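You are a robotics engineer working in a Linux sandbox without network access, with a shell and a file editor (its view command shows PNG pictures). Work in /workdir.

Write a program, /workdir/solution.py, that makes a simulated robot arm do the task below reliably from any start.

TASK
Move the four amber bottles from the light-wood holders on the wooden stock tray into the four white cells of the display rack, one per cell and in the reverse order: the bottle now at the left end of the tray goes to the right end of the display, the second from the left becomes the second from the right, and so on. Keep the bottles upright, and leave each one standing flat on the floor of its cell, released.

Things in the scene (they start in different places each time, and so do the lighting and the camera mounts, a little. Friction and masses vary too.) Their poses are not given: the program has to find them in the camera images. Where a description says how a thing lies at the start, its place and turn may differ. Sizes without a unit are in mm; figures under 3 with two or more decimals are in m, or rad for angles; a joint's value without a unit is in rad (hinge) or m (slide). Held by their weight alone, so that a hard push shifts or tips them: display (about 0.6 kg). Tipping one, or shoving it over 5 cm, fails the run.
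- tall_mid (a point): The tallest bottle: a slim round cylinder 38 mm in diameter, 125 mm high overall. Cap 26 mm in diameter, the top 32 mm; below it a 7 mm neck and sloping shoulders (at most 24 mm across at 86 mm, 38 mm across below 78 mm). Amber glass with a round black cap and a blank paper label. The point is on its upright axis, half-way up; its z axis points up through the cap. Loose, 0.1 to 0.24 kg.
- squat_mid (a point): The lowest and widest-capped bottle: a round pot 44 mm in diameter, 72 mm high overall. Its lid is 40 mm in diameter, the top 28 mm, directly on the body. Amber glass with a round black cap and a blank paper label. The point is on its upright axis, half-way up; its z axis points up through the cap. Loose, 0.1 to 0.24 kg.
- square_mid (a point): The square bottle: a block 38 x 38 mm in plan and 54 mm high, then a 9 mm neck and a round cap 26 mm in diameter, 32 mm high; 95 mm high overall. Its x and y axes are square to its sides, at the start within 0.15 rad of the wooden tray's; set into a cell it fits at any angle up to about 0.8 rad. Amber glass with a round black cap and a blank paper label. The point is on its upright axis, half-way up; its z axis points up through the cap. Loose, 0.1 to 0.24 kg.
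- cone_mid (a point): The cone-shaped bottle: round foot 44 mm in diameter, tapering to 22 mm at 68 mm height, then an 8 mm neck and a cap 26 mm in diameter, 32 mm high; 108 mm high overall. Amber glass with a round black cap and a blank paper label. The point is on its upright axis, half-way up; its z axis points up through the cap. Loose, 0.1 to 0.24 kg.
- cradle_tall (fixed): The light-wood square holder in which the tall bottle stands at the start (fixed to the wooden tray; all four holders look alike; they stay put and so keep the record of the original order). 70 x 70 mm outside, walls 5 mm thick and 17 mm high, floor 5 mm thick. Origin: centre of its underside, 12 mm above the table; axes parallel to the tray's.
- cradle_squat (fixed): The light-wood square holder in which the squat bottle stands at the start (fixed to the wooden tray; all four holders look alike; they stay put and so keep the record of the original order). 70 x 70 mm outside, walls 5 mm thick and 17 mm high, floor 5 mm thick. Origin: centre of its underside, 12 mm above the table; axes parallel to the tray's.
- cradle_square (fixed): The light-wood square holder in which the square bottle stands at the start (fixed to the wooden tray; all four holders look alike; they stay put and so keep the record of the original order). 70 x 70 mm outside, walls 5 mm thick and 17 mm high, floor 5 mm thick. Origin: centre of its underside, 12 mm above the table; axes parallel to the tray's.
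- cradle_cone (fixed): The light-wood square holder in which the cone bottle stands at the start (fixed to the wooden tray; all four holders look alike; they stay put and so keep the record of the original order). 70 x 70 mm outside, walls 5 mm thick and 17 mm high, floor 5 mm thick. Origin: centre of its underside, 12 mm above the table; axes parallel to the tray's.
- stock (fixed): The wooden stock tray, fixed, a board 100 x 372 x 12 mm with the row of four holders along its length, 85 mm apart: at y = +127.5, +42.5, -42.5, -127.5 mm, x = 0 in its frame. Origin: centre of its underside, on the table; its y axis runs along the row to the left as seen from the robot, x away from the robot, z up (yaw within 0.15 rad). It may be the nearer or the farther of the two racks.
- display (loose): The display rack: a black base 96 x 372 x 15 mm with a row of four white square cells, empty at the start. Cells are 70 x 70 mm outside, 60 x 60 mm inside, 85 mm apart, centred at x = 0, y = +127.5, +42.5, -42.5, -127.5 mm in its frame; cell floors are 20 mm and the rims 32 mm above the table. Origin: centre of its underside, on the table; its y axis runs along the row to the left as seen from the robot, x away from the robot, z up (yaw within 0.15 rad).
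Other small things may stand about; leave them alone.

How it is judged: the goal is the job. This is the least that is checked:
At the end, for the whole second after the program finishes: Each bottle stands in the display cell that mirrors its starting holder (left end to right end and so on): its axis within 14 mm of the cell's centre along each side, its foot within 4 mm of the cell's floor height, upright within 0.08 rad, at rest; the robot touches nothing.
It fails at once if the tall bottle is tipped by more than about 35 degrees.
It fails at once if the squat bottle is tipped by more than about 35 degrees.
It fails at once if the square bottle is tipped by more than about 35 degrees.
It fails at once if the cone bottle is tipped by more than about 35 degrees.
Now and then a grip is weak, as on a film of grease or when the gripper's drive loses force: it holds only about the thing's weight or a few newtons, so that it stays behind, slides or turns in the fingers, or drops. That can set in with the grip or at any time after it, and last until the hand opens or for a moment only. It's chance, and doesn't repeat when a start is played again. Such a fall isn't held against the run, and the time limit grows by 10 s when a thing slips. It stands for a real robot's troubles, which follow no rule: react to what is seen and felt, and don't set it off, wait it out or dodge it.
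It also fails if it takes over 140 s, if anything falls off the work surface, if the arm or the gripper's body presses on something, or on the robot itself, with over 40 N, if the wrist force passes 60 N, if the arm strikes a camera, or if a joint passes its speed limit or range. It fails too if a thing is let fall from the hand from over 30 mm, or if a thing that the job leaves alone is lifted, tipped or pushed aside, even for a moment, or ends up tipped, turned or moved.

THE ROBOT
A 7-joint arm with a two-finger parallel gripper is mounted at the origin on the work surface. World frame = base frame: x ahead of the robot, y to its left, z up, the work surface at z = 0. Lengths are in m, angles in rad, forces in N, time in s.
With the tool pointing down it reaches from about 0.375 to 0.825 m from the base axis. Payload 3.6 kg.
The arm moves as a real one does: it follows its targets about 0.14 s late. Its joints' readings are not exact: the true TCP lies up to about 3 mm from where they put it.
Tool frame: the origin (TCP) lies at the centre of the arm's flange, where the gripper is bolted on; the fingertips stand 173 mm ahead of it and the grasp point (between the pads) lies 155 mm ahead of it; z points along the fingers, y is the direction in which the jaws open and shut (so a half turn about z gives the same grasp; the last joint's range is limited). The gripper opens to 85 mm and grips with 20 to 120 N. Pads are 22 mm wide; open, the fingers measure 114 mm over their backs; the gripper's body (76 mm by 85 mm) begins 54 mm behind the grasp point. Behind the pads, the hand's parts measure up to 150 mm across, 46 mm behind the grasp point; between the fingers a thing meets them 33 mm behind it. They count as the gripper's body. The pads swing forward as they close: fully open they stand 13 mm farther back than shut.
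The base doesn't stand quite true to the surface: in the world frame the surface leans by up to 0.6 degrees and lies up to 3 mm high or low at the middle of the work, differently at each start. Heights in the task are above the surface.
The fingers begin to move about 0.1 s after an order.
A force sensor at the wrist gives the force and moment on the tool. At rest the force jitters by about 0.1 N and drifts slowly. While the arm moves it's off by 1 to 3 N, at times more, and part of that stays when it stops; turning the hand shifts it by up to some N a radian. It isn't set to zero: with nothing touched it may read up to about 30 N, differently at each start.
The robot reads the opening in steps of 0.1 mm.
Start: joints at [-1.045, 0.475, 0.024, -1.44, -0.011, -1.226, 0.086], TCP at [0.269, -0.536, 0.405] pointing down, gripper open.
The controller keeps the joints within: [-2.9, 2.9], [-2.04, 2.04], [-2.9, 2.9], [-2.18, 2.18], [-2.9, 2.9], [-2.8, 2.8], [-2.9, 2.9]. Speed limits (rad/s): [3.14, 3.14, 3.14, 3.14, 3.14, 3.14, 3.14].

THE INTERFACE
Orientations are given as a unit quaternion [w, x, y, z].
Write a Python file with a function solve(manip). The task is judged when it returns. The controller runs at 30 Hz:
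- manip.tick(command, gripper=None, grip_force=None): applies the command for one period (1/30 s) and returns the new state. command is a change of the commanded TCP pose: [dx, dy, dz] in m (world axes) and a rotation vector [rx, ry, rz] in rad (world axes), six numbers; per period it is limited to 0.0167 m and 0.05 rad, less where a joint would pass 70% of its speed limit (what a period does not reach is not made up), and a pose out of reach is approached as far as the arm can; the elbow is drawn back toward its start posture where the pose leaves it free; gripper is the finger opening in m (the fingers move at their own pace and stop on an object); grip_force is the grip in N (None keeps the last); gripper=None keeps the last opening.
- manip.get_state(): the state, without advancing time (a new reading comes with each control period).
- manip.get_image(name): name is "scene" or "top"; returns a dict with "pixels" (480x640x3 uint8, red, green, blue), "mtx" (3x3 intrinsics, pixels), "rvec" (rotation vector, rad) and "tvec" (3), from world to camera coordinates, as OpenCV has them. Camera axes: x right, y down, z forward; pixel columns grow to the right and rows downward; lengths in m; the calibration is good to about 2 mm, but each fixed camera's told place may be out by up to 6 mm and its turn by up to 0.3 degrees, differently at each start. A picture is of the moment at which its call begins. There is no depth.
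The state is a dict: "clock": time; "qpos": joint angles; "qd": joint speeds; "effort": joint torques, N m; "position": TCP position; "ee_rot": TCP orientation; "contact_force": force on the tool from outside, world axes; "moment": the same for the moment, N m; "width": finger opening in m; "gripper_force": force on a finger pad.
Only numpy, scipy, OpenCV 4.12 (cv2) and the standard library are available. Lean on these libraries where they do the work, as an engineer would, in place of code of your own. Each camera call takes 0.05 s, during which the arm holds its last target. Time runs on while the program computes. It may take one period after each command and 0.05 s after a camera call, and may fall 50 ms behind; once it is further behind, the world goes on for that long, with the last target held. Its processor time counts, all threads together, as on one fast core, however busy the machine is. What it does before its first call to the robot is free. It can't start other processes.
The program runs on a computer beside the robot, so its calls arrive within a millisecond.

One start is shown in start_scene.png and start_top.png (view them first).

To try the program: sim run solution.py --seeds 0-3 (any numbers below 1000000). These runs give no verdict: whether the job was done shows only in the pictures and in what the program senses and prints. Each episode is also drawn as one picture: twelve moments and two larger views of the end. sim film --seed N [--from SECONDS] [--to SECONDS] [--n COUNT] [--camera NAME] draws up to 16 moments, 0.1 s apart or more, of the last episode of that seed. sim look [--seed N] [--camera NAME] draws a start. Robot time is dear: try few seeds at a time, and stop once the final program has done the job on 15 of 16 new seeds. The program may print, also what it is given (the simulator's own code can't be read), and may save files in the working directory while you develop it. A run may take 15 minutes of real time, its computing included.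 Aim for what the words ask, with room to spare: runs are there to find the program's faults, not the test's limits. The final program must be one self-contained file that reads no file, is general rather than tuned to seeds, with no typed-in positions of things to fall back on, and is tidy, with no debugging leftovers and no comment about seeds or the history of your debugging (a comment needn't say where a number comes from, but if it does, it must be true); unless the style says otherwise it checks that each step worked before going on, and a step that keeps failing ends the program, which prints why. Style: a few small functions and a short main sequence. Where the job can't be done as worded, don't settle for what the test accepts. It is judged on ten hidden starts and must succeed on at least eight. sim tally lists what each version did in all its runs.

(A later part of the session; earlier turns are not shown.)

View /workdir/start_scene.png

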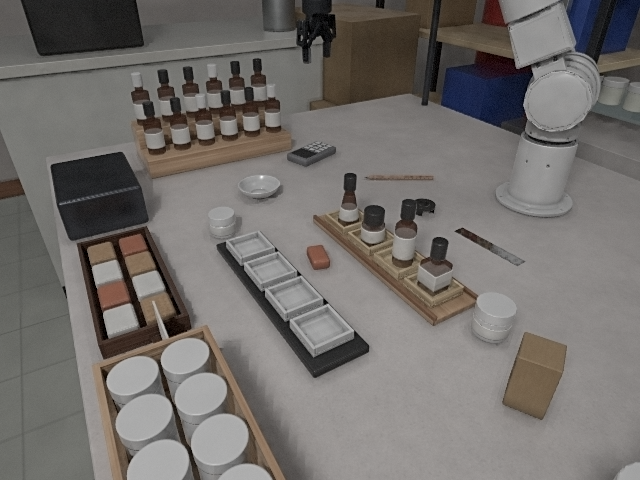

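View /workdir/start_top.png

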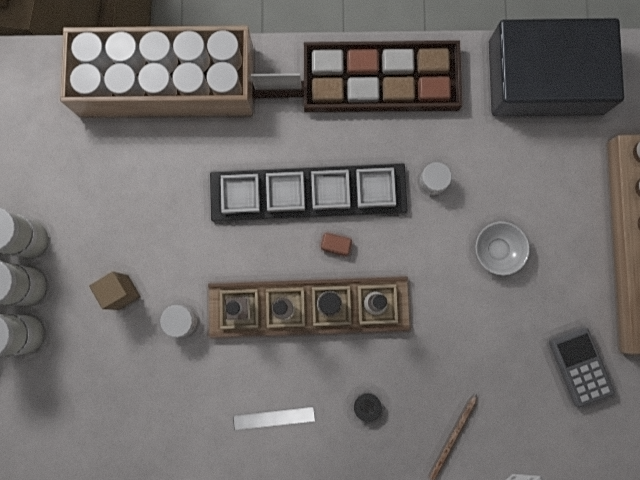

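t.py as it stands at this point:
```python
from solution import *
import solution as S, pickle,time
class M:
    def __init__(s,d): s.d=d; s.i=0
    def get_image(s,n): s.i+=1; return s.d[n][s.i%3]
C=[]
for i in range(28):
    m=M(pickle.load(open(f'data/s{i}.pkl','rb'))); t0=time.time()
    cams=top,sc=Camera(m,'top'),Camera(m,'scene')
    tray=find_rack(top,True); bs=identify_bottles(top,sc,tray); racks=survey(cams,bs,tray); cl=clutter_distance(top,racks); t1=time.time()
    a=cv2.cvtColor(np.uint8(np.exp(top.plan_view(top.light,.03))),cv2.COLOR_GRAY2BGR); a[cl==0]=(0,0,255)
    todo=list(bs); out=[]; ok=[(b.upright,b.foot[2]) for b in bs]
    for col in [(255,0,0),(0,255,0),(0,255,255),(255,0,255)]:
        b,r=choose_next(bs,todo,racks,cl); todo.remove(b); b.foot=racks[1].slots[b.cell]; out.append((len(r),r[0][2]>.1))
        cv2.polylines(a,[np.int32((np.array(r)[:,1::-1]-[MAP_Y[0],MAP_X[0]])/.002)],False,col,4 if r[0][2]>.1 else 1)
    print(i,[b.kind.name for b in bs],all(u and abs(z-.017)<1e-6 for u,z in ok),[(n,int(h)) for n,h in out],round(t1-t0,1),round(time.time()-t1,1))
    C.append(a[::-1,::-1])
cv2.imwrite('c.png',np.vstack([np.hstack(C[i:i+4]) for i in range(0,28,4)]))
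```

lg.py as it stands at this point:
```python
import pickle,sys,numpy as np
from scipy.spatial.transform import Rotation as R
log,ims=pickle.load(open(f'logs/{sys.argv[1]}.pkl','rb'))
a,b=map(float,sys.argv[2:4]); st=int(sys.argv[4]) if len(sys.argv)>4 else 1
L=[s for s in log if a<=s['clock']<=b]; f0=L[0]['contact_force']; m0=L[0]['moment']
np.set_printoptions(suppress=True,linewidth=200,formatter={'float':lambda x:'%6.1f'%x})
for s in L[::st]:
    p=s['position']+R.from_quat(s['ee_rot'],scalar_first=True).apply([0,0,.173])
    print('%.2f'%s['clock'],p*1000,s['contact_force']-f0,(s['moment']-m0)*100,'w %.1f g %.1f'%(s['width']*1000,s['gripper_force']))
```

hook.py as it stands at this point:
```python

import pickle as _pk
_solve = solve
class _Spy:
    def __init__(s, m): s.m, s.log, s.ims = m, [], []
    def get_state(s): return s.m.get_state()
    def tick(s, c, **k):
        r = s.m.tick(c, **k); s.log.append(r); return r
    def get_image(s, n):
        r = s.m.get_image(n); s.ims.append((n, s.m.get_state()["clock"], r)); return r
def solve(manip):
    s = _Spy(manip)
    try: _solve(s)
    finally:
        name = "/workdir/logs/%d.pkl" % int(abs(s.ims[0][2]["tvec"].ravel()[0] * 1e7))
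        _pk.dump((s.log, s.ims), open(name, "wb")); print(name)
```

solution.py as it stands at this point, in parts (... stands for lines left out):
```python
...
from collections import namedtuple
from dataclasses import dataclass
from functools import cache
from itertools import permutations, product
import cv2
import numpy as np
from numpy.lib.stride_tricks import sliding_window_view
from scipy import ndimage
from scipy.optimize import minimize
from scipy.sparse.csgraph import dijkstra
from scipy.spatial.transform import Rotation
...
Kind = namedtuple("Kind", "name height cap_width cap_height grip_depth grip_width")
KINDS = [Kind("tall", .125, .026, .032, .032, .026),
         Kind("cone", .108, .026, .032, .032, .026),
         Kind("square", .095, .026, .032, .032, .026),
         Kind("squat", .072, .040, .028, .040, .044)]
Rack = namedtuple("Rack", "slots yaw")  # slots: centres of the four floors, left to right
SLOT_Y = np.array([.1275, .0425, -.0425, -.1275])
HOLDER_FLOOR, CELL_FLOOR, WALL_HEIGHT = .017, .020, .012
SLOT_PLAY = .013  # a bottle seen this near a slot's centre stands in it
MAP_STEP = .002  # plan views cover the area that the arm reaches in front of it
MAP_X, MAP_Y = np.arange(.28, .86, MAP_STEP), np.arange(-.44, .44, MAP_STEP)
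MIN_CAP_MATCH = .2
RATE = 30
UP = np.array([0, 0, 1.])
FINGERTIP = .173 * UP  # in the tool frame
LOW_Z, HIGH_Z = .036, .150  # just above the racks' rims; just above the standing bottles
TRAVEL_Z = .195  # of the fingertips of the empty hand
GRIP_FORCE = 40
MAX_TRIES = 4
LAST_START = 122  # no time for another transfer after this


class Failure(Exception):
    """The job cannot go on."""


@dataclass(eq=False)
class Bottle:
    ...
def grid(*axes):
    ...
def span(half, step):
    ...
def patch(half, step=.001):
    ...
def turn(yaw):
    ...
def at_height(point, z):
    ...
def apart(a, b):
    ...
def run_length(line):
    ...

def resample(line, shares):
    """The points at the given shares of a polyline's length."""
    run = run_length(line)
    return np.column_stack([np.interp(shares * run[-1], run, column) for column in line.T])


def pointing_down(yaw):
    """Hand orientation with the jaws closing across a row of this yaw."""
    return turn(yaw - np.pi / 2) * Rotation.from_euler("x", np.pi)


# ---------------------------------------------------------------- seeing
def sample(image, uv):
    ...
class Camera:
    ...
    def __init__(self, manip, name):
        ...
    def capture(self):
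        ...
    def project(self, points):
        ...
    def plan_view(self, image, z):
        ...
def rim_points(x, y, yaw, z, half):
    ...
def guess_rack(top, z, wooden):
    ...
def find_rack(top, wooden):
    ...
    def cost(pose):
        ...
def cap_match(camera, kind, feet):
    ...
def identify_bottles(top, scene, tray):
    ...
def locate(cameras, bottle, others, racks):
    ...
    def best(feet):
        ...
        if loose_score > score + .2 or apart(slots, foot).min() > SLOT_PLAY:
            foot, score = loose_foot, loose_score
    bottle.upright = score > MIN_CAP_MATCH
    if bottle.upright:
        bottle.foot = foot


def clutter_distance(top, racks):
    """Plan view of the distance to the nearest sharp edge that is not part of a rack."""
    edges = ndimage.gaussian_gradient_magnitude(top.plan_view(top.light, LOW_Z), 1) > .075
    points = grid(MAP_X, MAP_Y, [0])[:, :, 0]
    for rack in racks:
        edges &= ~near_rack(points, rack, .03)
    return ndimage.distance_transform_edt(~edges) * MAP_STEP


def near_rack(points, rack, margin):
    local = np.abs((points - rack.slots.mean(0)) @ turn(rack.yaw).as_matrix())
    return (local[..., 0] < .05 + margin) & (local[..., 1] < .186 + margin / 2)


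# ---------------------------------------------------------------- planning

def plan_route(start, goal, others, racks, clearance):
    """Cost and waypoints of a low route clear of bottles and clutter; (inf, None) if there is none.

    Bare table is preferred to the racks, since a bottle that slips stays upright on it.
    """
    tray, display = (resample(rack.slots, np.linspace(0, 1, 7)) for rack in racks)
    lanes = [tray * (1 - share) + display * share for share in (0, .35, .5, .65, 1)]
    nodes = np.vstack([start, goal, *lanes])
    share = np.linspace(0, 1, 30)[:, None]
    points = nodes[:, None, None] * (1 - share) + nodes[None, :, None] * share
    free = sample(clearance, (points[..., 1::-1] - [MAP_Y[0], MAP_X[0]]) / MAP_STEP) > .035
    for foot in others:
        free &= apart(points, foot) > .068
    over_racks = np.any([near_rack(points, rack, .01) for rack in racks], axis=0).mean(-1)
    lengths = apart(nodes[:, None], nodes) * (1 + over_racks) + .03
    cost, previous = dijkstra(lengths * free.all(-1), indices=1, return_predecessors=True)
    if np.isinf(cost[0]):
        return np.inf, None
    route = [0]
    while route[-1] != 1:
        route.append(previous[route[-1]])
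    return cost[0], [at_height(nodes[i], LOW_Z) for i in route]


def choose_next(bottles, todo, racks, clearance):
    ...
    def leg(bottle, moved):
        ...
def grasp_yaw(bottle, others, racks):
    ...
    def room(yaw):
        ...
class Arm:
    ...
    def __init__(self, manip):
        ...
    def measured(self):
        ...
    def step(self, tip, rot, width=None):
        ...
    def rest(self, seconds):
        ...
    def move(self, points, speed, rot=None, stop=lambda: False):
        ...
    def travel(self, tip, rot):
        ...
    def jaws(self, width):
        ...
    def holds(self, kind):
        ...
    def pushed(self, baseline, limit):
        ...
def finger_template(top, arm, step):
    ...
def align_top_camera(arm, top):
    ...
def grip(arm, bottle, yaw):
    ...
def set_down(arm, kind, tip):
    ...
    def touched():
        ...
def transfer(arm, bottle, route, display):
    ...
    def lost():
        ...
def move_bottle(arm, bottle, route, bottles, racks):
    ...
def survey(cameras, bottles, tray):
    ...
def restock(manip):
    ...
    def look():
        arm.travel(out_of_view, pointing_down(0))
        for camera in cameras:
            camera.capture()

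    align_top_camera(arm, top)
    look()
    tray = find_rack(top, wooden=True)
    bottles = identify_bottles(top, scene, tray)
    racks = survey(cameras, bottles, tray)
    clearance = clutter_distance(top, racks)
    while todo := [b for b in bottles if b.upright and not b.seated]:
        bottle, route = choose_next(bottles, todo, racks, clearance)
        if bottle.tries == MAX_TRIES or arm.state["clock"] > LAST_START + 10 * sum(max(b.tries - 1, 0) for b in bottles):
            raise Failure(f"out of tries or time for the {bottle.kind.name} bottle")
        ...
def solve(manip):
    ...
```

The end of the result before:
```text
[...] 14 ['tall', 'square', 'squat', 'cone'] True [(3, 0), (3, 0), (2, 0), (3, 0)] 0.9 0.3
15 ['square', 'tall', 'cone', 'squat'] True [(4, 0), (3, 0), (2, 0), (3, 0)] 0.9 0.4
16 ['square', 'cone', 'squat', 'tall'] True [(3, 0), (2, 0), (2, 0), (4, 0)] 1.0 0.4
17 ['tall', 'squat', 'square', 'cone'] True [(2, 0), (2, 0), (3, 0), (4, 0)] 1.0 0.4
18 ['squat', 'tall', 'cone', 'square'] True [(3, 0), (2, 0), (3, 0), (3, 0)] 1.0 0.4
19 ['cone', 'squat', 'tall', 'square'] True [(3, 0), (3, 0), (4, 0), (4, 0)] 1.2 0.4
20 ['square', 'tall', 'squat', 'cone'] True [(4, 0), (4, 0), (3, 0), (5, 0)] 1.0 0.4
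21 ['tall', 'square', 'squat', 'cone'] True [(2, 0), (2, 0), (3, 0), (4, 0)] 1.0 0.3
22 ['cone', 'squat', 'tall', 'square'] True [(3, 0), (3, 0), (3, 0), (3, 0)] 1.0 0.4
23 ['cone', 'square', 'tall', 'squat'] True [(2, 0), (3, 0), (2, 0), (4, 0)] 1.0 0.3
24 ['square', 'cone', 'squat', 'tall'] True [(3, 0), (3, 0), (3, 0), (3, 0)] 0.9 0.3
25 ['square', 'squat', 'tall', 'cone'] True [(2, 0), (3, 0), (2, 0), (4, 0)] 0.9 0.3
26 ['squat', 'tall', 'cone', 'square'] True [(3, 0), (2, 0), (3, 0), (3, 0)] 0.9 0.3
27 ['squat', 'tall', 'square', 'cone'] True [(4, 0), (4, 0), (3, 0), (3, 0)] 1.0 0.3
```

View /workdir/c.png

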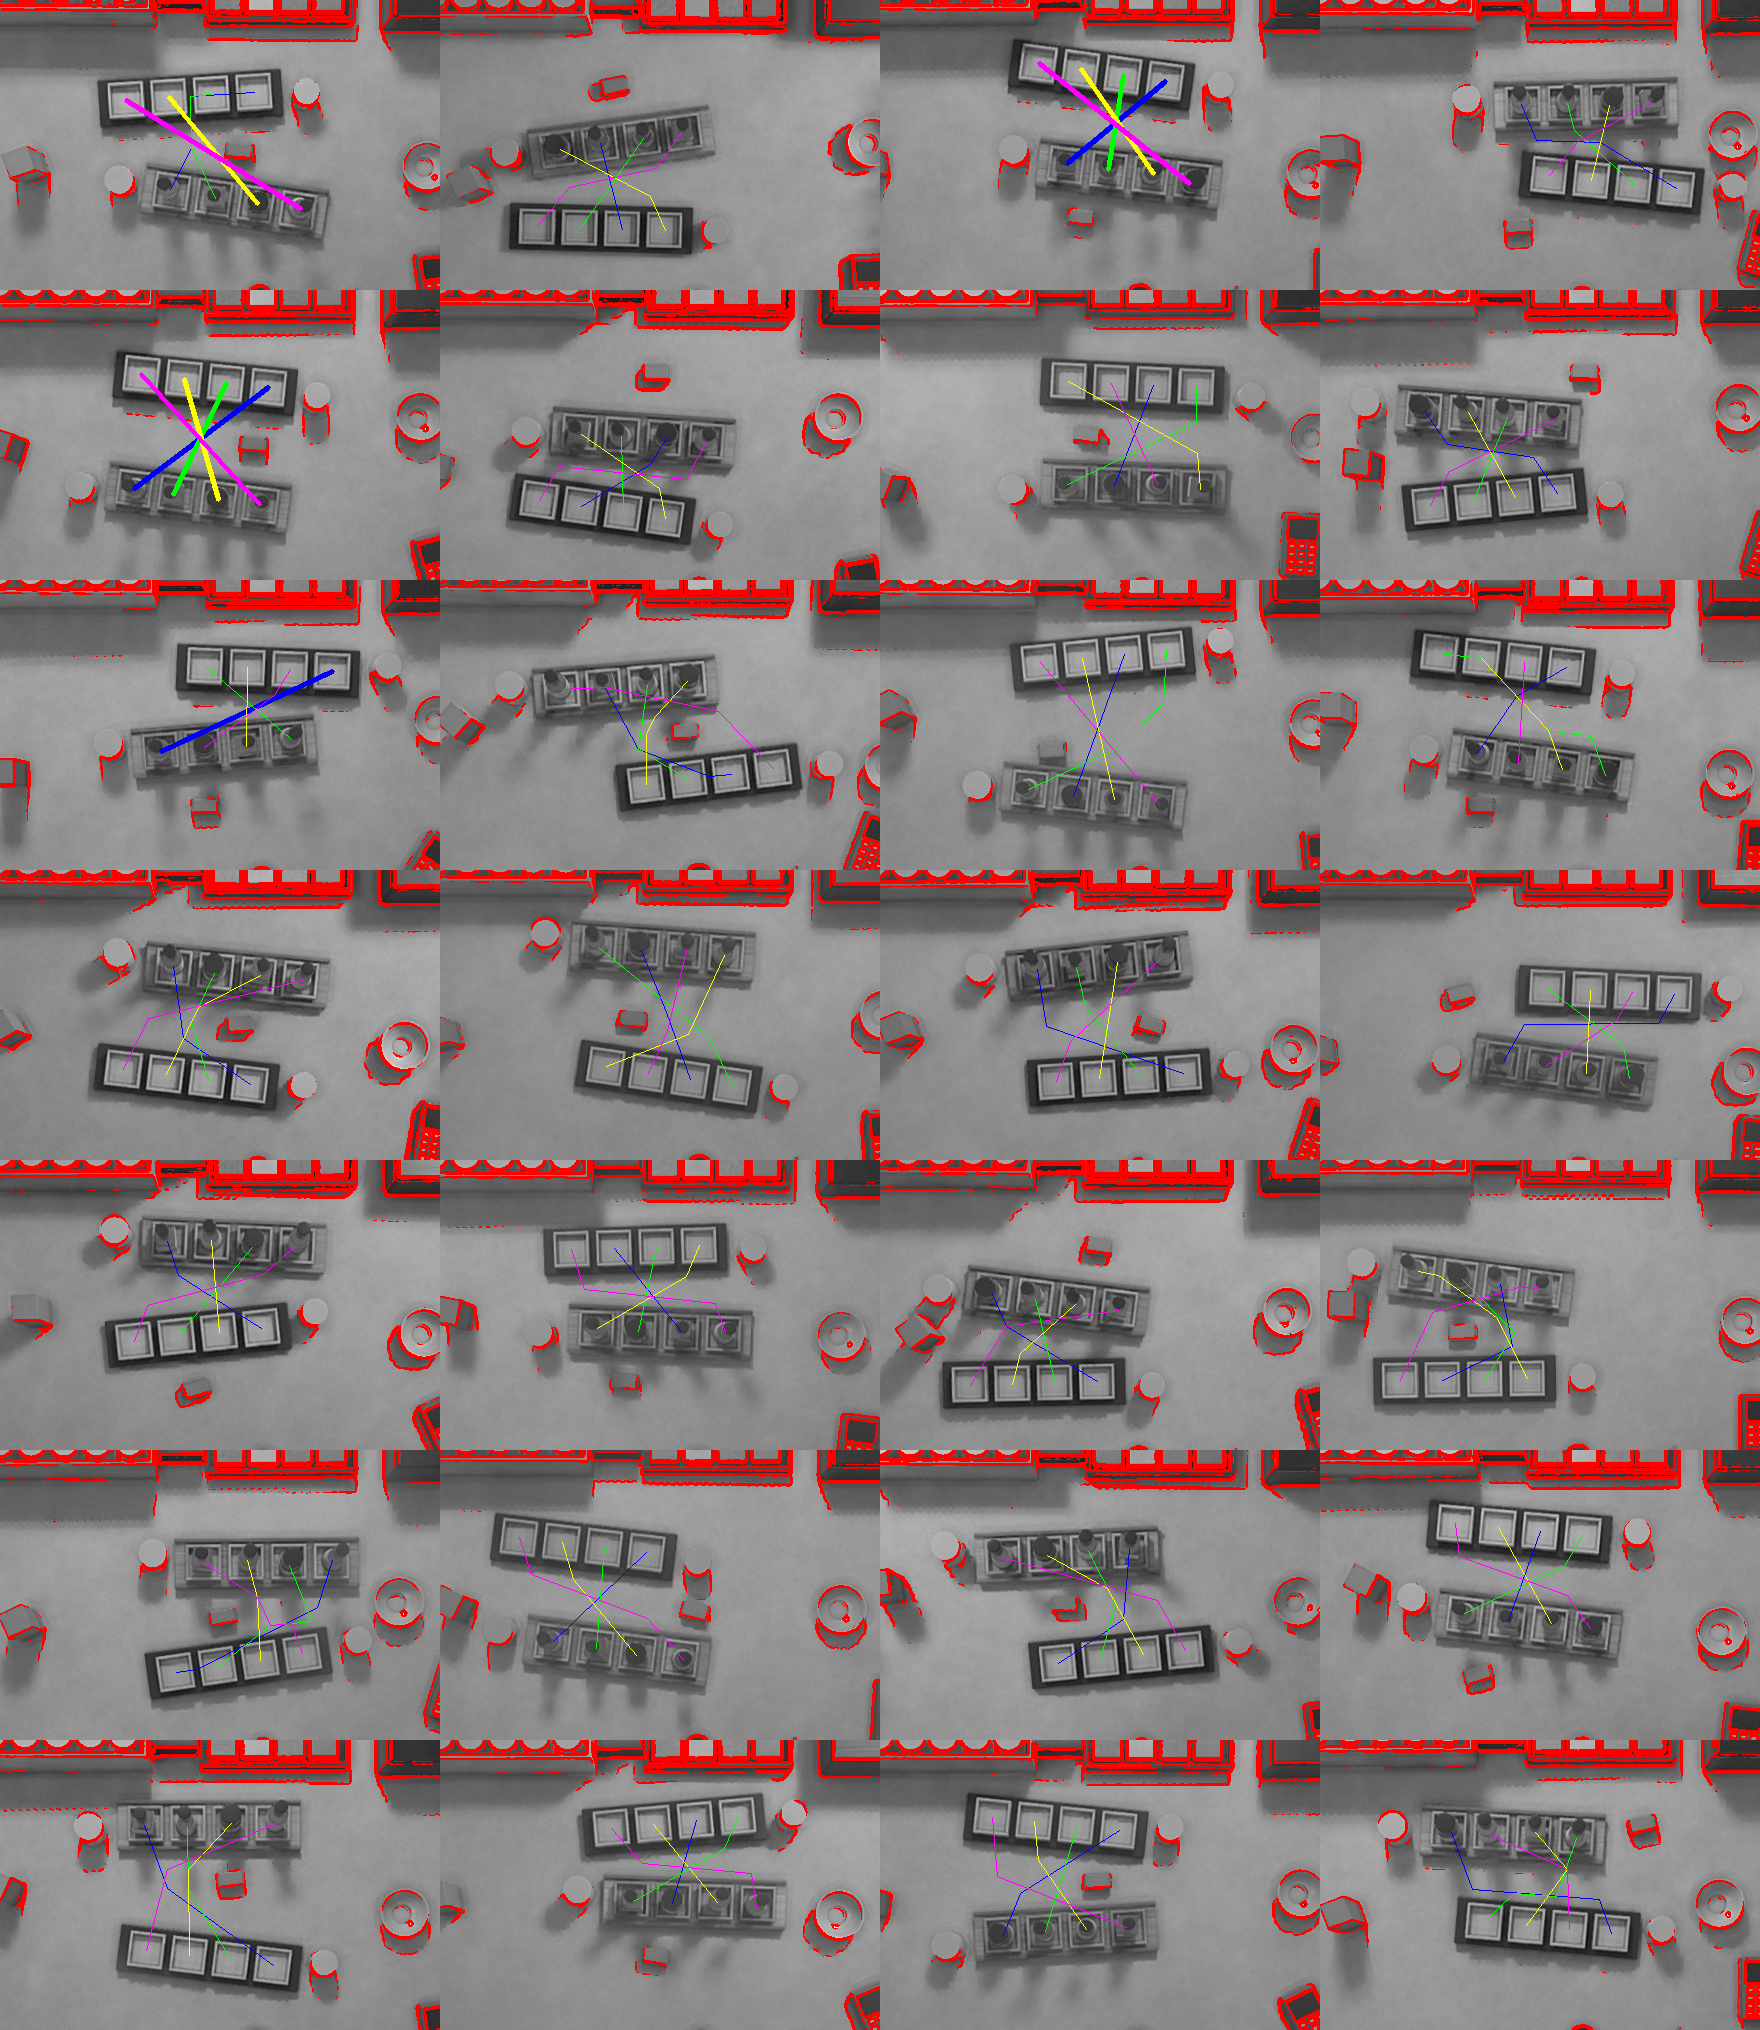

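```bash
cd /workdir; python3 - <<'E'
s=open('solution.py').read()
a=s.index("def clutter_distance"); b=s.index("# ---------------------------------------------------------------- planning")
s=s[:a]+'''def clutter_distance(top, racks):
    """Plan view of the distance to the nearest edge that is not a rack's or its shadow's."""
    points = grid(MAP_X, MAP_Y, [0])[:, :, 0]
    contrast = ndimage.gaussian_gradient_magnitude(top.plan_view(top.light, LOW_Z), 1)
    # Where the racks face each other, the bottles' soft shadows must not count.
    facing = np.all([near_rack(points, rack, np.inf, 0) for rack in racks], axis=0)
    edges = contrast > np.where(facing, .08, .035)
    for rack in racks:
        edges &= ~near_rack(points, rack, .045, .015)
    return ndimage.distance_transform_edt(~edges) * MAP_STEP


'''+s[b:]
s=s.replace('''def pointing_down(yaw):''','''def near_rack(points, rack, beside, beyond):
    """Which points lie over a rack's base, grown by margins at its sides and its ends."""
    local = np.abs((points - rack.slots.mean(0)) @ turn(rack.yaw).as_matrix())
    return (local[..., 0] < .05 + beside) & (local[..., 1] < .186 + beyond)


def pointing_down(yaw):''')
s=s.replace("near_rack(points, rack, .01)","near_rack(points, rack, .01, .01)")
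s=s.replace("LAST_START = 122  # no time for another transfer after this\n","")
s=s.replace(''' or arm.state["clock"] > LAST_START + 10 * sum(max(b.tries - 1, 0) for b in bottles):''',':')
s=s.replace('''f"out of tries or time for the {bottle.kind.name} bottle"''','''f"the {bottle.kind.name} bottle is not in place after {MAX_TRIES} tries"''')
open('solution.py','w').write(s)
E
python3 t.py | grep -E ", 1\)|False"
cat > hook.py <<'E'

import pickle as _pk
_solve, _survey, _set_down, _choose = solve, survey, set_down, choose_next
_last = []
def survey(cameras, bottles, tray):
    r = _survey(cameras, bottles, tray); sl = np.vstack([x.slots for x in r])
    if not _last: _last.extend([r[1].slots, None])
    _last[1] = " ".join("%s%s z%d s%.2f;" % (b.kind.name, np.int32(np.round((b.foot - sl[apart(sl, b.foot).argmin()])[:2] * 1000)), b.foot[2] * 1000, sum(cap_match(c, b.kind, b.foot) for c in cameras)) for b in bottles) + " disp moved %.1f" % (apart(r[1].slots, _last[0]).max() * 1000)
    if any(b.tries and not b.seated or not b.upright for b in bottles): print("   ", _last[1])
    return r
_dz = []
def set_down(arm, kind, tip):
    r = _set_down(arm, kind, tip); _dz.append(round(float(arm.tip[2] - tip[2]) * 1000, 1)); return r
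def choose_next(*a):
    r = _choose(*a)
    if r[1][0][2] > .1: print("    high route")
    return r
class _Spy:
    def __init__(s, m): s.m, s.log, s.ims = m, [], []
    def get_state(s): return s.m.get_state()
    def tick(s, c, **k):
        r = s.m.tick(c, **k); s.log.append(r); return r
    def get_image(s, n):
        r = s.m.get_image(n); s.ims.append((n, s.m.get_state()["clock"], r)); return r
def solve(manip):
    s = _Spy(manip)
    try: _solve(s)
    finally:
        name = "/workdir/logs/%d.pkl" % int(abs(s.ims[0][2]["tvec"].ravel()[0] * 1e7))
        print(_last[1:], "touch dz", _dz, name)
        _pk.dump((s.log, s.ims), open(name, "wb"))
E
cat solution.py hook.py > dev.py; time sim run dev.py --seeds 3-8
```

```text
seed 3: ran (68.65 s, 2.37 s of it while the program computed)
  peaks (forces smoothed over 0.04 s; joint_speed as a share of its limit): {'wrist_N': 15.7, 'joint_speed': 0.32}
  printed:
    20 s: the tall bottle is set down
    35 s: the squat bottle is set down
    50 s: the cone bottle is set down
    64 s: the square bottle is set down
    Done: all four bottles stand in their cells.
    ['tall[ 0 -2] z20 s1.03; cone[ 2 -2] z20 s1.35; squat[ 2 -2] z20 s1.29; square[2 0] z20 s1.07; disp moved 0.5'] touch dz [-3.2, -1.1, -2.2, -0.7] /workdir/logs/38080.pkl
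seed 4: ran (72.18 s, 2.27 s of it while the program computed)
  peaks (forces smoothed over 0.04 s; joint_speed as a share of its limit): {'wrist_N': 7.79, 'joint_speed': 0.37}
  printed:
    20 s: the cone bottle is set down
    35 s: the square bottle is set down
    51 s: the squat bottle is set down
    67 s: the tall bottle is set down
    Done: all four bottles stand in their cells.
    ['cone[ 4 -2] z20 s1.20; square[ 5 -1] z20 s0.94; squat[-4 -1] z20 s0.81; tall[3 0] z20 s0.67; disp moved 0.5'] touch dz [-1.4, -1.9, -2.1, -2.8] /workdir/logs/41098.pkl
seed 5: ran (80.13 s, 2.64 s of it while the program computed)
  peaks (forces smoothed over 0.04 s; joint_speed as a share of its limit): {'wrist_N': 20.84, 'joint_speed': 0.4}
  printed:
    19 s: the squat bottle is set down
    29 s: the cone bottle stayed behind
        square[-3 -2] z17 s1.10; cone[-1  3] z17 s1.19; squat[-2 -4] z20 s1.42; tall[-1  2] z17 s1.46; disp moved 0.1
    44 s: the cone bottle is set down
    60 s: the square bottle is set down
    75 s: the tall bottle is set down
    Done: all four bottles stand in their cells.
    ['square[1 0] z20 s1.66; cone[-1 -4] z20 s1.37; squat[-2 -3] z20 s1.39; tall[1 2] z20 s0.92; disp moved 0.1'] touch dz [1.0, -0.9, -2.1, 2.4] /workdir/logs/61081.pkl
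seed 6: ran (69.92 s, 2.2 s of it while the program computed)
  peaks (forces smoothed over 0.04 s; joint_speed as a share of its limit): {'wrist_N': 8.53, 'joint_speed': 0.33}
  printed:
    19 s: the square bottle is set down
    35 s: the squat bottle is set down
    51 s: the tall bottle is set down
    66 s: the cone bottle is set down
    Done: all four bottles stand in their cells.
    ['tall[ 3 -2] z20 s1.31; squat[-2  1] z20 s1.04; cone[ 5 -1] z20 s0.75; square[1 5] z20 s0.75; disp moved 0.8'] touch dz [-3.0, -2.1, -2.6, -2.4] /workdir/logs/268898.pkl
seed 7: ran (71.23 s, 2.04 s of it while the program computed)
  peaks (forces smoothed over 0.04 s; joint_speed as a share of its limit): {'wrist_N': 24.35, 'joint_speed': 0.37}
  printed:
    21 s: the squat bottle is set down
    36 s: the tall bottle is set down
    51 s: the cone bottle is set down
    66 s: the square bottle is set down
    Done: all four bottles stand in their cells.
    ['squat[-2 -1] z20 s1.40; cone[ 0 -1] z20 s1.41; tall[0 1] z20 s1.18; square[-2  0] z20 s1.18; disp moved 0.3'] touch dz [-4.1, -0.7, -2.0, 0.8] /workdir/logs/92125.pkl
seed 8: ran (70.21 s, 2.12 s of it while the program computed)
  peaks (forces smoothed over 0.04 s; joint_speed as a share of its limit): {'wrist_N': 6.62, 'joint_speed': 0.3}
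  printed:
    20 s: the squat bottle is set down
    35 s: the cone bottle is set down
    52 s: the tall bottle is set down
    66 s: the square bottle is set down
    Done: all four bottles stand in their cells.
    ['tall[-1 -3] z20 s1.14; squat[-2 -1] z20 s1.27; square[-2  0] z20 s0.96; cone[0 2] z20 s0.93; disp moved 0.8'] touch dz [-0.8, -1.6, -1.1, -1.5] /workdir/logs/389407.pkl
seed 3 drawn, picture: /workdir/pics/film_38_3.png
seed 4 drawn, picture: /workdir/pics/film_38_4.png
seed 5 drawn, picture: /workdir/pics/film_38_5.png
seed 6 drawn, picture: /workdir/pics/film_38_6.png
seed 7 drawn, picture: /workdir/pics/film_38_7.png
seed 8 drawn, picture: /workdir/pics/film_38_8.png
6 run

real	2m49.901s
user	0m0.025s
sys	0m0.004s
```

View /workdir/pics/film_38_5.png

```bash
cd /workdir; python3 lg.py 61081 26 29.5 3; echo;  python3 lg.py 92125 19.8 21 1; echo; python3 lg.py 41098 44 51 4
```

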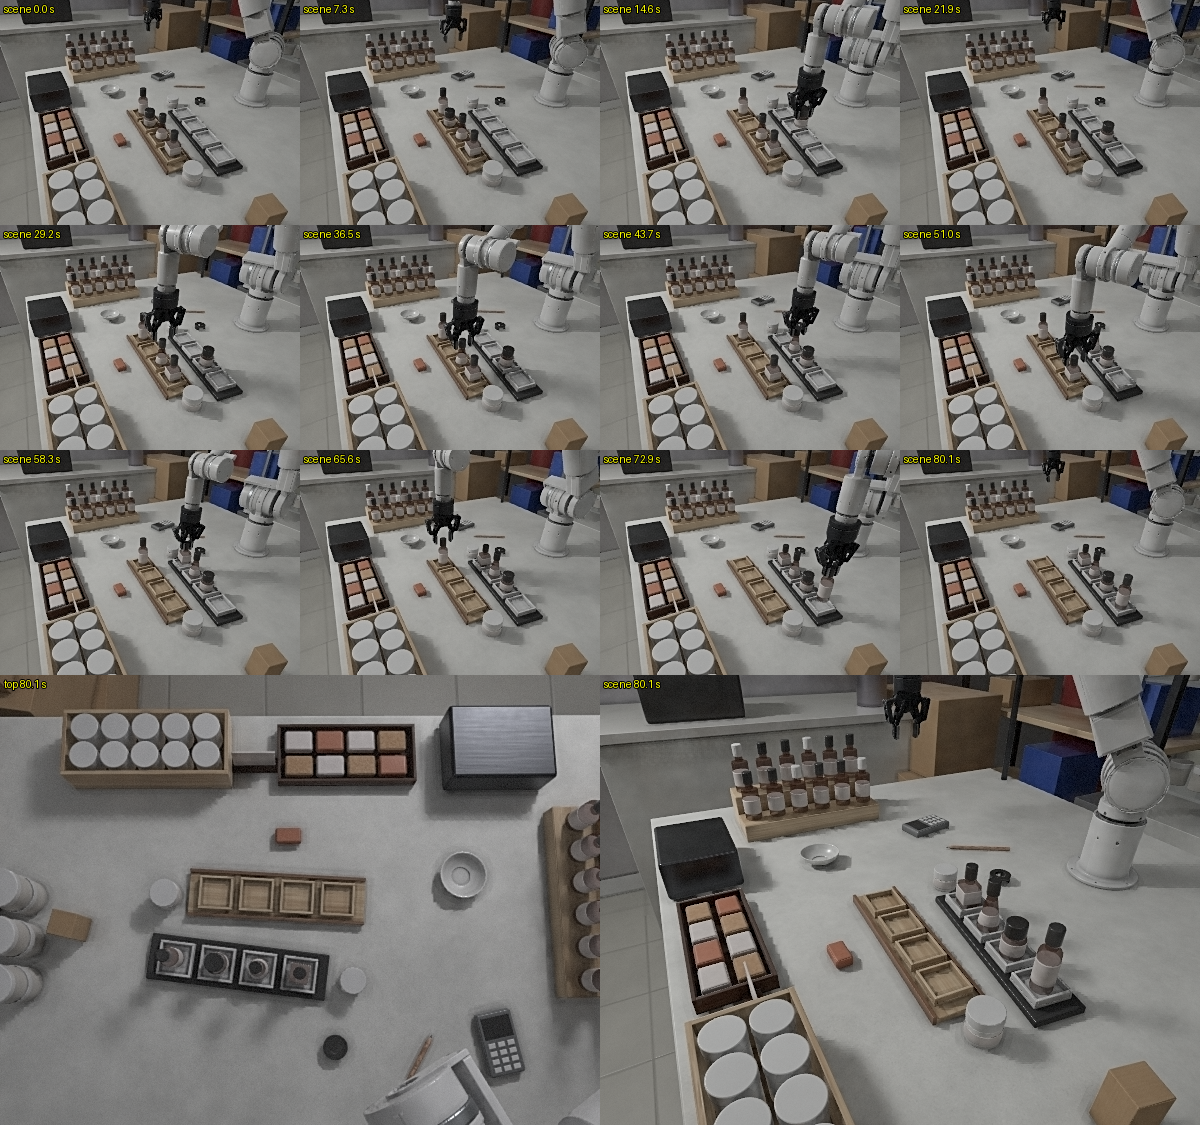

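```text
26.00 [ 569.2   78.6  132.0] [   0.0    0.0    0.0] [   0.0    0.0    0.0] w 54.0 g 0.0
26.10 [ 569.2   78.6  120.1] [  -0.2   -0.2    0.4] [  -0.6   -1.4   -0.1] w 54.0 g 0.0
26.20 [ 569.0   78.6  108.8] [  -0.1    0.3    0.2] [  -0.3   -0.4    0.3] w 54.0 g 0.0
26.30 [ 568.9   78.6   99.8] [   0.0    0.1   -0.4] [  -0.5   -0.5    0.2] w 54.0 g 0.0
26.40 [ 568.8   78.6   94.8] [   0.1   -0.2   -0.0] [   1.1   -2.5    0.7] w 54.0 g 0.0
26.50 [ 569.0   78.6   93.1] [   0.5    0.2   -0.1] [   0.1   -1.4    0.2] w 54.0 g 0.0
26.60 [ 569.1   78.7   92.7] [   0.2   -0.1    0.0] [   0.4   -1.5   -0.1] w 54.0 g 0.0
26.70 [ 569.0   78.7   92.6] [   0.3    0.1    0.2] [   0.8   -1.4    0.5] w 52.0 g 0.0
26.80 [ 568.9   78.6   92.5] [   0.1    0.1   -0.1] [   1.3   -0.2    1.0] w 45.1 g 0.0
26.90 [ 568.8   78.6   92.4] [   0.2    0.2    0.0] [   1.7   -0.6    1.2] w 38.2 g 0.0
27.00 [ 568.7   78.6   92.3] [   0.3   -0.0    0.2] [   1.1   -0.6    0.9] w 31.3 g 0.0
27.10 [ 568.1   78.5   92.3] [   0.3   -0.2    1.5] [   3.0   -0.6    0.4] w 24.8 g 35.2
27.20 [ 568.1   78.5   92.3] [  -0.0    0.3    2.7] [   2.9    0.0    0.7] w 24.7 g 39.7
27.30 [ 568.0   78.5   92.3] [  -0.4    0.5    1.7] [   3.6   -2.8    1.2] w 24.7 g 39.6
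27.40 [ 568.0   78.5   92.0] [   0.3    0.1    0.2] [   1.9   -2.2    1.0] w 25.5 g 5.6
27.50 [ 568.1   78.5   91.9] [   0.2    0.1   -0.1] [   1.7   -2.9    1.7] w 25.6 g 2.7
27.60 [ 568.1   78.5   91.9] [   0.3    0.1   -0.2] [   2.0   -3.0    0.5] w 25.6 g 2.7
27.70 [ 568.2   78.5   93.0] [   0.7    0.0   -0.8] [   1.5   -8.4    0.8] w 25.6 g 2.6
27.80 [ 568.1   78.4   98.1] [  -0.1   -0.2   -0.5] [  -0.8   -1.5    0.9] w 25.6 g 2.3
27.90 [ 568.2   78.5  106.0] [   0.5    0.7   -0.1] [  -0.8    1.7   -0.0] w 25.6 g 1.7
28.00 [ 568.1   78.4  114.4] [   0.4   -0.1    0.3] [  -0.4    1.7    0.3] w 25.5 g 2.6
28.10 [ 568.1   78.4  122.6] [  -0.4   -0.2    1.8] [  -1.9    7.9    0.0] w 23.8 g 3.4
28.20 [ 569.0   78.6  129.9] [   0.4    0.2    2.0] [  -0.8   -1.2   -0.0] w 8.9 g 0.0
28.30 [ 570.6   79.0  130.0] [   0.4    0.0    1.3] [  -0.4   -1.5    0.4] w 0.0 g 0.0
28.40 [ 571.3   79.1  129.2] [   0.8   -0.2   -0.0] [   0.3   -0.1    0.0] w 0.4 g 0.0
28.50 [ 570.5   79.0  127.7] [   0.1    0.1    0.2] [  -0.4   -0.0    0.1] w 7.0 g 0.0
28.60 [ 569.9   78.9  126.6] [  -0.2    0.2   -0.0] [   1.4    0.2    1.3] w 14.0 g 0.0
28.70 [ 569.5   78.8  125.8] [  -0.3    0.0    0.3] [   0.2   -0.2    1.4] w 21.1 g 0.0
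28.80 [ 569.3   78.7  125.3] [  -0.1   -0.1    0.1] [   0.3   -0.0    0.7] w 28.1 g 0.0
28.90 [ 569.1   78.7  125.1] [  -0.2   -0.3    0.1] [  -0.2   -0.1    0.0] w 35.0 g 0.0
29.00 [ 569.0   78.7  125.0] [  -0.2   -0.1   -0.0] [   0.0    0.1    0.1] w 42.0 g 0.0
29.10 [ 569.0   78.7  124.9] [   0.1   -0.0   -0.1] [  -0.1   -0.1    0.3] w 49.0 g 0.0
29.20 [ 568.9   78.6  124.8] [   0.2   -0.3    0.1] [  -0.5   -0.2    1.0] w 54.0 g 0.0
29.30 [ 568.9   78.6  124.8] [  -0.0   -0.2    0.1] [  -0.0    0.1    0.3] w 54.0 g 0.0
29.40 [ 568.8   78.6  124.8] [   0.3   -0.3    0.1] [  -0.3   -1.3    0.4] w 54.0 g 0.0
29.50 [ 565.5   77.9  128.2] [  -0.2    0.4   -1.9] [  -1.8    1.0    1.7] w 54.0 g 0.0

19.82 [ 454.3  -32.9   57.6] [   0.0    0.0    0.0] [   0.0    0.0    0.0] w 42.1 g 40.8
19.85 [ 454.3  -32.9   57.0] [   0.1    0.1   -0.1] [  -0.4   -1.1   -0.5] w 42.1 g 40.8
19.88 [ 454.3  -32.9   56.4] [   0.1    0.5   -0.2] [  -0.2   -0.8    1.1] w 42.1 g 40.8
19.92 [ 454.3  -32.9   55.8] [  -0.2    0.2   -0.1] [  -0.3   -0.4   -0.0] w 42.1 g 40.8
19.95 [ 454.3  -32.9   55.2] [  -0.3   -0.0    0.2] [  -1.4   -0.3    0.5] w 42.1 g 40.8
19.98 [ 454.3  -32.9   54.6] [  -0.3   -0.2   -0.0] [  -0.1   -0.9    0.5] w 42.1 g 40.8
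20.02 [ 454.3  -32.9   54.0] [  -0.2   -0.2    0.0] [  -0.9   -0.6    0.8] w 42.1 g 40.8
20.05 [ 454.3  -32.9   53.4] [   0.2   -0.1    0.1] [  -0.8   -0.7    0.8] w 42.1 g 40.8
20.08 [ 454.3  -32.9   52.9] [  -0.1    0.1    0.3] [  -1.9   -0.5    0.5] w 42.1 g 40.8
20.12 [ 454.3  -32.9   52.3] [  -0.1    0.4    0.3] [  -1.2   -0.7    0.5] w 42.1 g 40.8
20.15 [ 454.3  -32.9   51.7] [  -0.1    0.7    0.4] [  -0.5   -0.3    0.7] w 42.1 g 40.8
20.18 [ 454.3  -32.9   51.1] [   0.4    0.2    0.0] [  -0.7   -0.9    0.2] w 42.1 g 40.8
20.22 [ 454.3  -32.9   50.5] [   0.3    0.6    0.1] [  -0.7   -1.4    0.7] w 42.1 g 40.8
20.25 [ 454.3  -32.9   49.9] [   0.2    0.3   -0.1] [  -0.4   -0.9    0.7] w 42.1 g 40.8
20.28 [ 454.3  -32.9   49.3] [   0.3    0.0    0.1] [  -0.7   -1.1    1.0] w 42.1 g 40.8
20.32 [ 454.3  -32.9   48.7] [  -0.2    0.3   -0.1] [  -0.4   -0.4    0.4] w 42.1 g 40.8
20.35 [ 454.3  -32.9   48.1] [  -0.1    0.4    1.9] [   6.6   -1.0    0.3] w 42.1 g 41.2
20.38 [ 454.3  -33.0   47.9] [  -1.5    1.8   17.4] [  29.5   15.2   -0.1] w 42.1 g 42.6
20.42 [ 454.3  -33.0   47.9] [  -4.0    2.7   25.1] [  42.3   72.5   -0.0] w 42.1 g 43.2
20.45 [ 454.3  -33.0   47.9] [  -4.5    2.5   26.4] [  44.1   80.3    0.6] w 42.1 g 43.4
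20.48 [ 454.3  -33.0   47.9] [  -4.6    2.6   26.1] [  43.7   79.8   -0.4] w 42.1 g 43.4
20.52 [ 454.3  -33.0   47.9] [  -3.9    2.6   25.3] [  40.5   73.7   -0.1] w 42.1 g 43.3
20.55 [ 454.3  -33.0   47.9] [  -3.6    2.2   24.3] [  39.0   69.0   -1.0] w 42.1 g 43.2
20.58 [ 454.4  -33.0   47.4] [  -0.1   -0.4    0.8] [  -1.9   -0.4   -0.4] w 44.1 g 0.0
20.62 [ 454.4  -32.9   47.0] [  -0.1   -0.6    0.9] [  -2.3    0.0    0.4] w 46.4 g 0.0
20.65 [ 454.3  -32.9   46.9] [  -0.0    0.0    1.3] [  -1.0   -0.4   -0.0] w 48.7 g 0.0
20.68 [ 454.2  -32.9   46.8] [  -0.3   -0.1    1.4] [  -0.8   -0.2    0.5] w 51.0 g 0.0
20.72 [ 454.2  -32.9   46.7] [  -0.2   -0.2    1.0] [  -1.5    0.1    0.6] w 53.3 g 0.0
20.75 [ 454.1  -33.0   46.7] [  -0.0   -0.0    1.4] [  -1.0    0.0    0.3] w 55.6 g 0.0
20.78 [ 454.1  -33.0   46.6] [  -0.2   -0.3    1.3] [  -1.2   -0.4    0.7] w 57.9 g 0.0
20.82 [ 454.1  -33.0   46.6] [  -0.2    0.0    1.4] [  -1.1    0.2    0.1] w 60.2 g 0.0
20.85 [ 454.0  -33.0   46.6] [   0.0   -0.2    1.3] [  -1.6   -0.5    0.8] w 62.5 g 0.0
20.88 [ 454.1  -33.0   46.6] [  -0.2   -0.1    1.3] [  -1.3   -0.3   -0.0] w 64.8 g 0.0
20.92 [ 454.1  -33.0   46.5] [  -0.1    0.2    1.3] [  -1.0    0.3    0.0] w 67.1 g 0.0
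20.95 [ 454.0  -33.0   46.5] [   0.0   -0.1    1.2] [  -1.0    0.1   -0.3] w 69.4 g 0.0
20.98 [ 454.0  -33.0   46.5] [  -0.0   -0.2    1.3] [  -1.4   -0.4   -0.2] w 71.7 g 0.0

44.01 [ 444.4    3.3   99.3] [   0.0    0.0    0.0] [   0.0    0.0    0.0] w 42.1 g 40.7
44.14 [ 444.5    3.3  105.4] [  -0.1   -0.2   -0.1] [  -0.3    0.6   -0.2] w 42.1 g 40.7
44.27 [ 444.4    3.2  107.3] [  -0.5   -0.5   -0.8] [   0.2    1.7    0.2] w 42.1 g 40.7
44.41 [ 444.3    3.2  107.7] [  -0.9   -0.0   -0.7] [   0.4    1.4   -0.4] w 42.1 g 40.7
44.54 [ 446.0    3.6  108.8] [  -1.4   -0.5   -0.7] [  -0.7    5.0    0.5] w 42.1 g 40.7
44.67 [ 453.2    5.3  109.7] [  -0.5   -0.4   -1.0] [   0.5    4.8    0.1] w 42.1 g 40.7
44.81 [ 466.4    9.1  109.0] [  -0.4    0.3   -1.0] [  -0.7    3.1   -0.5] w 42.1 g 40.7
44.94 [ 482.3   14.1  108.4] [  -1.5    0.0   -1.1] [  -0.5    2.1   -0.5] w 42.1 g 40.7
45.08 [ 498.8   19.1  108.2] [  -1.0   -0.3   -1.4] [  -0.7    1.4   -0.1] w 42.1 g 40.7
45.21 [ 515.4   24.4  108.2] [  -1.0   -0.0    0.0] [  -0.4    2.7    0.3] w 42.1 g 40.7
45.34 [ 531.9   29.6  108.2] [  -0.7   -0.7   -0.2] [  -0.2    0.9   -0.3] w 42.1 g 40.7
45.48 [ 548.5   34.5  108.2] [  -0.9    0.1   -0.7] [   0.5    0.9   -0.4] w 42.1 g 40.7
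45.61 [ 565.1   39.3  108.1] [  -1.1   -0.3   -0.6] [   0.6    1.0   -0.4] w 42.1 g 40.7
45.74 [ 581.7   44.1  108.1] [  -0.4   -0.4   -0.9] [   0.2    1.2   -0.5] w 42.1 g 40.7
45.88 [ 598.3   48.9  108.1] [  -0.8   -0.6   -0.3] [   0.0    1.4   -0.1] w 42.1 g 40.7
46.01 [ 614.9   53.7  108.0] [  -0.9   -0.6   -0.7] [  -0.8    0.6   -0.0] w 42.1 g 40.7
46.14 [ 631.5   58.5  108.0] [  -0.7   -1.1   -0.1] [   0.3    1.0   -0.4] w 42.1 g 40.7
46.27 [ 648.1   63.3  108.0] [  -1.3   -0.9   -0.5] [  -0.3    1.3   -0.3] w 42.1 g 40.7
46.41 [ 664.4   68.0  107.9] [  -0.7   -0.6   -1.2] [  -0.2   -0.7   -0.1] w 42.1 g 40.7
46.54 [ 678.7   72.0  107.7] [   1.9    0.3   -0.7] [   4.5  -23.7   -0.3] w 42.1 g 40.7
46.67 [ 684.3   73.3  107.6] [  -0.4    0.2   -0.2] [   1.2   -1.7    0.0] w 42.1 g 40.7
46.81 [ 685.6   72.8  107.8] [  -0.4    0.1   -0.5] [   0.4    0.1    0.1] w 42.1 g 40.7
46.94 [ 685.8   72.3  107.9] [  -0.5   -0.3   -0.4] [  -0.1    1.4   -0.4] w 42.1 g 40.7
47.08 [ 685.8   72.1  107.8] [  -0.6   -0.2   -0.5] [  -0.7    0.8    0.1] w 42.1 g 40.7
47.21 [ 685.8   72.0  107.8] [  -0.5   -0.3   -0.4] [  -0.3    1.4   -0.0] w 42.1 g 40.7
47.34 [ 685.8   72.0  107.3] [  -0.8   -0.3   -0.6] [  -0.7    1.1   -0.1] w 42.1 g 40.7
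47.48 [ 686.1   72.0  106.1] [  -0.8   -0.5   -0.6] [  -0.8    2.5   -0.1] w 42.1 g 40.7
47.61 [ 686.8   72.1  104.1] [  -0.6   -0.2   -0.7] [   0.4    0.5   -0.4] w 42.1 g 40.7
47.74 [ 686.2   72.1  101.1] [  -0.1   -0.7   -0.7] [  -0.2    0.7   -0.2] w 42.1 g 40.7
47.88 [ 686.0   72.1   98.4] [  -0.3   -0.1   -0.5] [  -0.0    0.5   -0.2] w 42.1 g 40.7
48.01 [ 685.8   72.0   95.9] [  -0.4   -0.4   -0.5] [   0.2   -0.1   -0.5] w 42.1 g 40.7
48.14 [ 685.8   72.0   93.4] [  -1.1   -0.4   -0.7] [  -0.4    1.3    0.0] w 42.1 g 40.7
48.27 [ 685.7   72.0   91.0] [  -0.8   -0.4   -0.7] [   0.1    0.8    0.4] w 42.1 g 40.7
48.41 [ 685.7   72.0   88.6] [  -0.5   -0.2   -0.4] [   0.2    0.3   -0.6] w 42.1 g 40.7
48.54 [ 685.7   72.0   86.2] [   0.0   -0.6   -0.7] [   0.1    0.5   -1.2] w 42.1 g 40.7
48.67 [ 685.7   72.0   83.8] [  -0.6   -0.6   -0.4] [   0.0    0.8   -0.9] w 42.1 g 40.7
48.81 [ 685.7   72.0   81.4] [  -0.5   -0.3   -0.4] [   0.3    0.7    0.1] w 42.1 g 40.7
48.94 [ 685.7   72.0   79.0] [  -0.2   -0.1   -0.6] [   0.4    1.1   -0.5] w 42.1 g 40.7
49.08 [ 685.7   72.1   76.6] [  -0.4    0.1   -0.8] [   0.1    1.1    0.4] w 42.1 g 40.7
49.21 [ 685.7   72.1   74.2] [  -0.5   -0.3   -0.4] [   0.5    1.1   -0.2] w 42.1 g 40.7
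49.34 [ 685.7   72.1   71.8] [  -0.5   -0.2   -0.6] [   0.2    0.6   -0.4] w 42.1 g 40.7
49.48 [ 685.7   72.1   69.4] [  -0.4   -0.1   -0.4] [   0.4    0.8   -0.5] w 42.1 g 40.7
49.61 [ 685.7   72.2   67.0] [  -0.1   -0.6   -0.6] [   0.4   -0.4   -0.7] w 42.1 g 40.7
49.74 [ 685.7   72.2   64.6] [  -0.3   -0.3   -0.7] [   0.7    0.8   -0.7] w 42.1 g 40.7
49.88 [ 685.7   72.2   62.2] [  -0.8   -0.2   -0.2] [   0.0    1.2   -0.7] w 42.1 g 40.7
50.01 [ 685.7   72.3   59.8] [  -0.7   -0.5   -0.4] [   0.0    1.2   -0.3] w 42.1 g 40.7
50.14 [ 685.7   72.3   57.4] [  -0.7   -0.7   -1.0] [  -0.4    1.0   -0.6] w 42.1 g 40.7
50.27 [ 685.7   72.3   55.0] [  -0.9   -0.2   -0.4] [  -0.0    1.4   -0.4] w 42.1 g 40.7
50.41 [ 685.7   72.2   52.6] [  -0.7   -0.4   -1.1] [  -0.1   -0.1   -0.3] w 42.1 g 40.7
50.54 [ 685.7   71.9   50.3] [  -0.5   -0.4   -0.5] [  -0.1    0.0   -0.7] w 42.1 g 40.7
50.67 [ 685.8   71.9   49.9] [  -1.3   -0.9    7.3] [  -9.5   15.3   -1.6] w 42.1 g 41.5
50.81 [ 685.6   71.9   49.4] [  -0.2   -0.7    0.8] [  -1.5    0.3   -0.6] w 46.4 g 0.0
50.94 [ 685.5   71.9   49.5] [  -0.3   -0.4    1.1] [  -0.8   -0.6   -0.8] w 55.6 g 0.0
```

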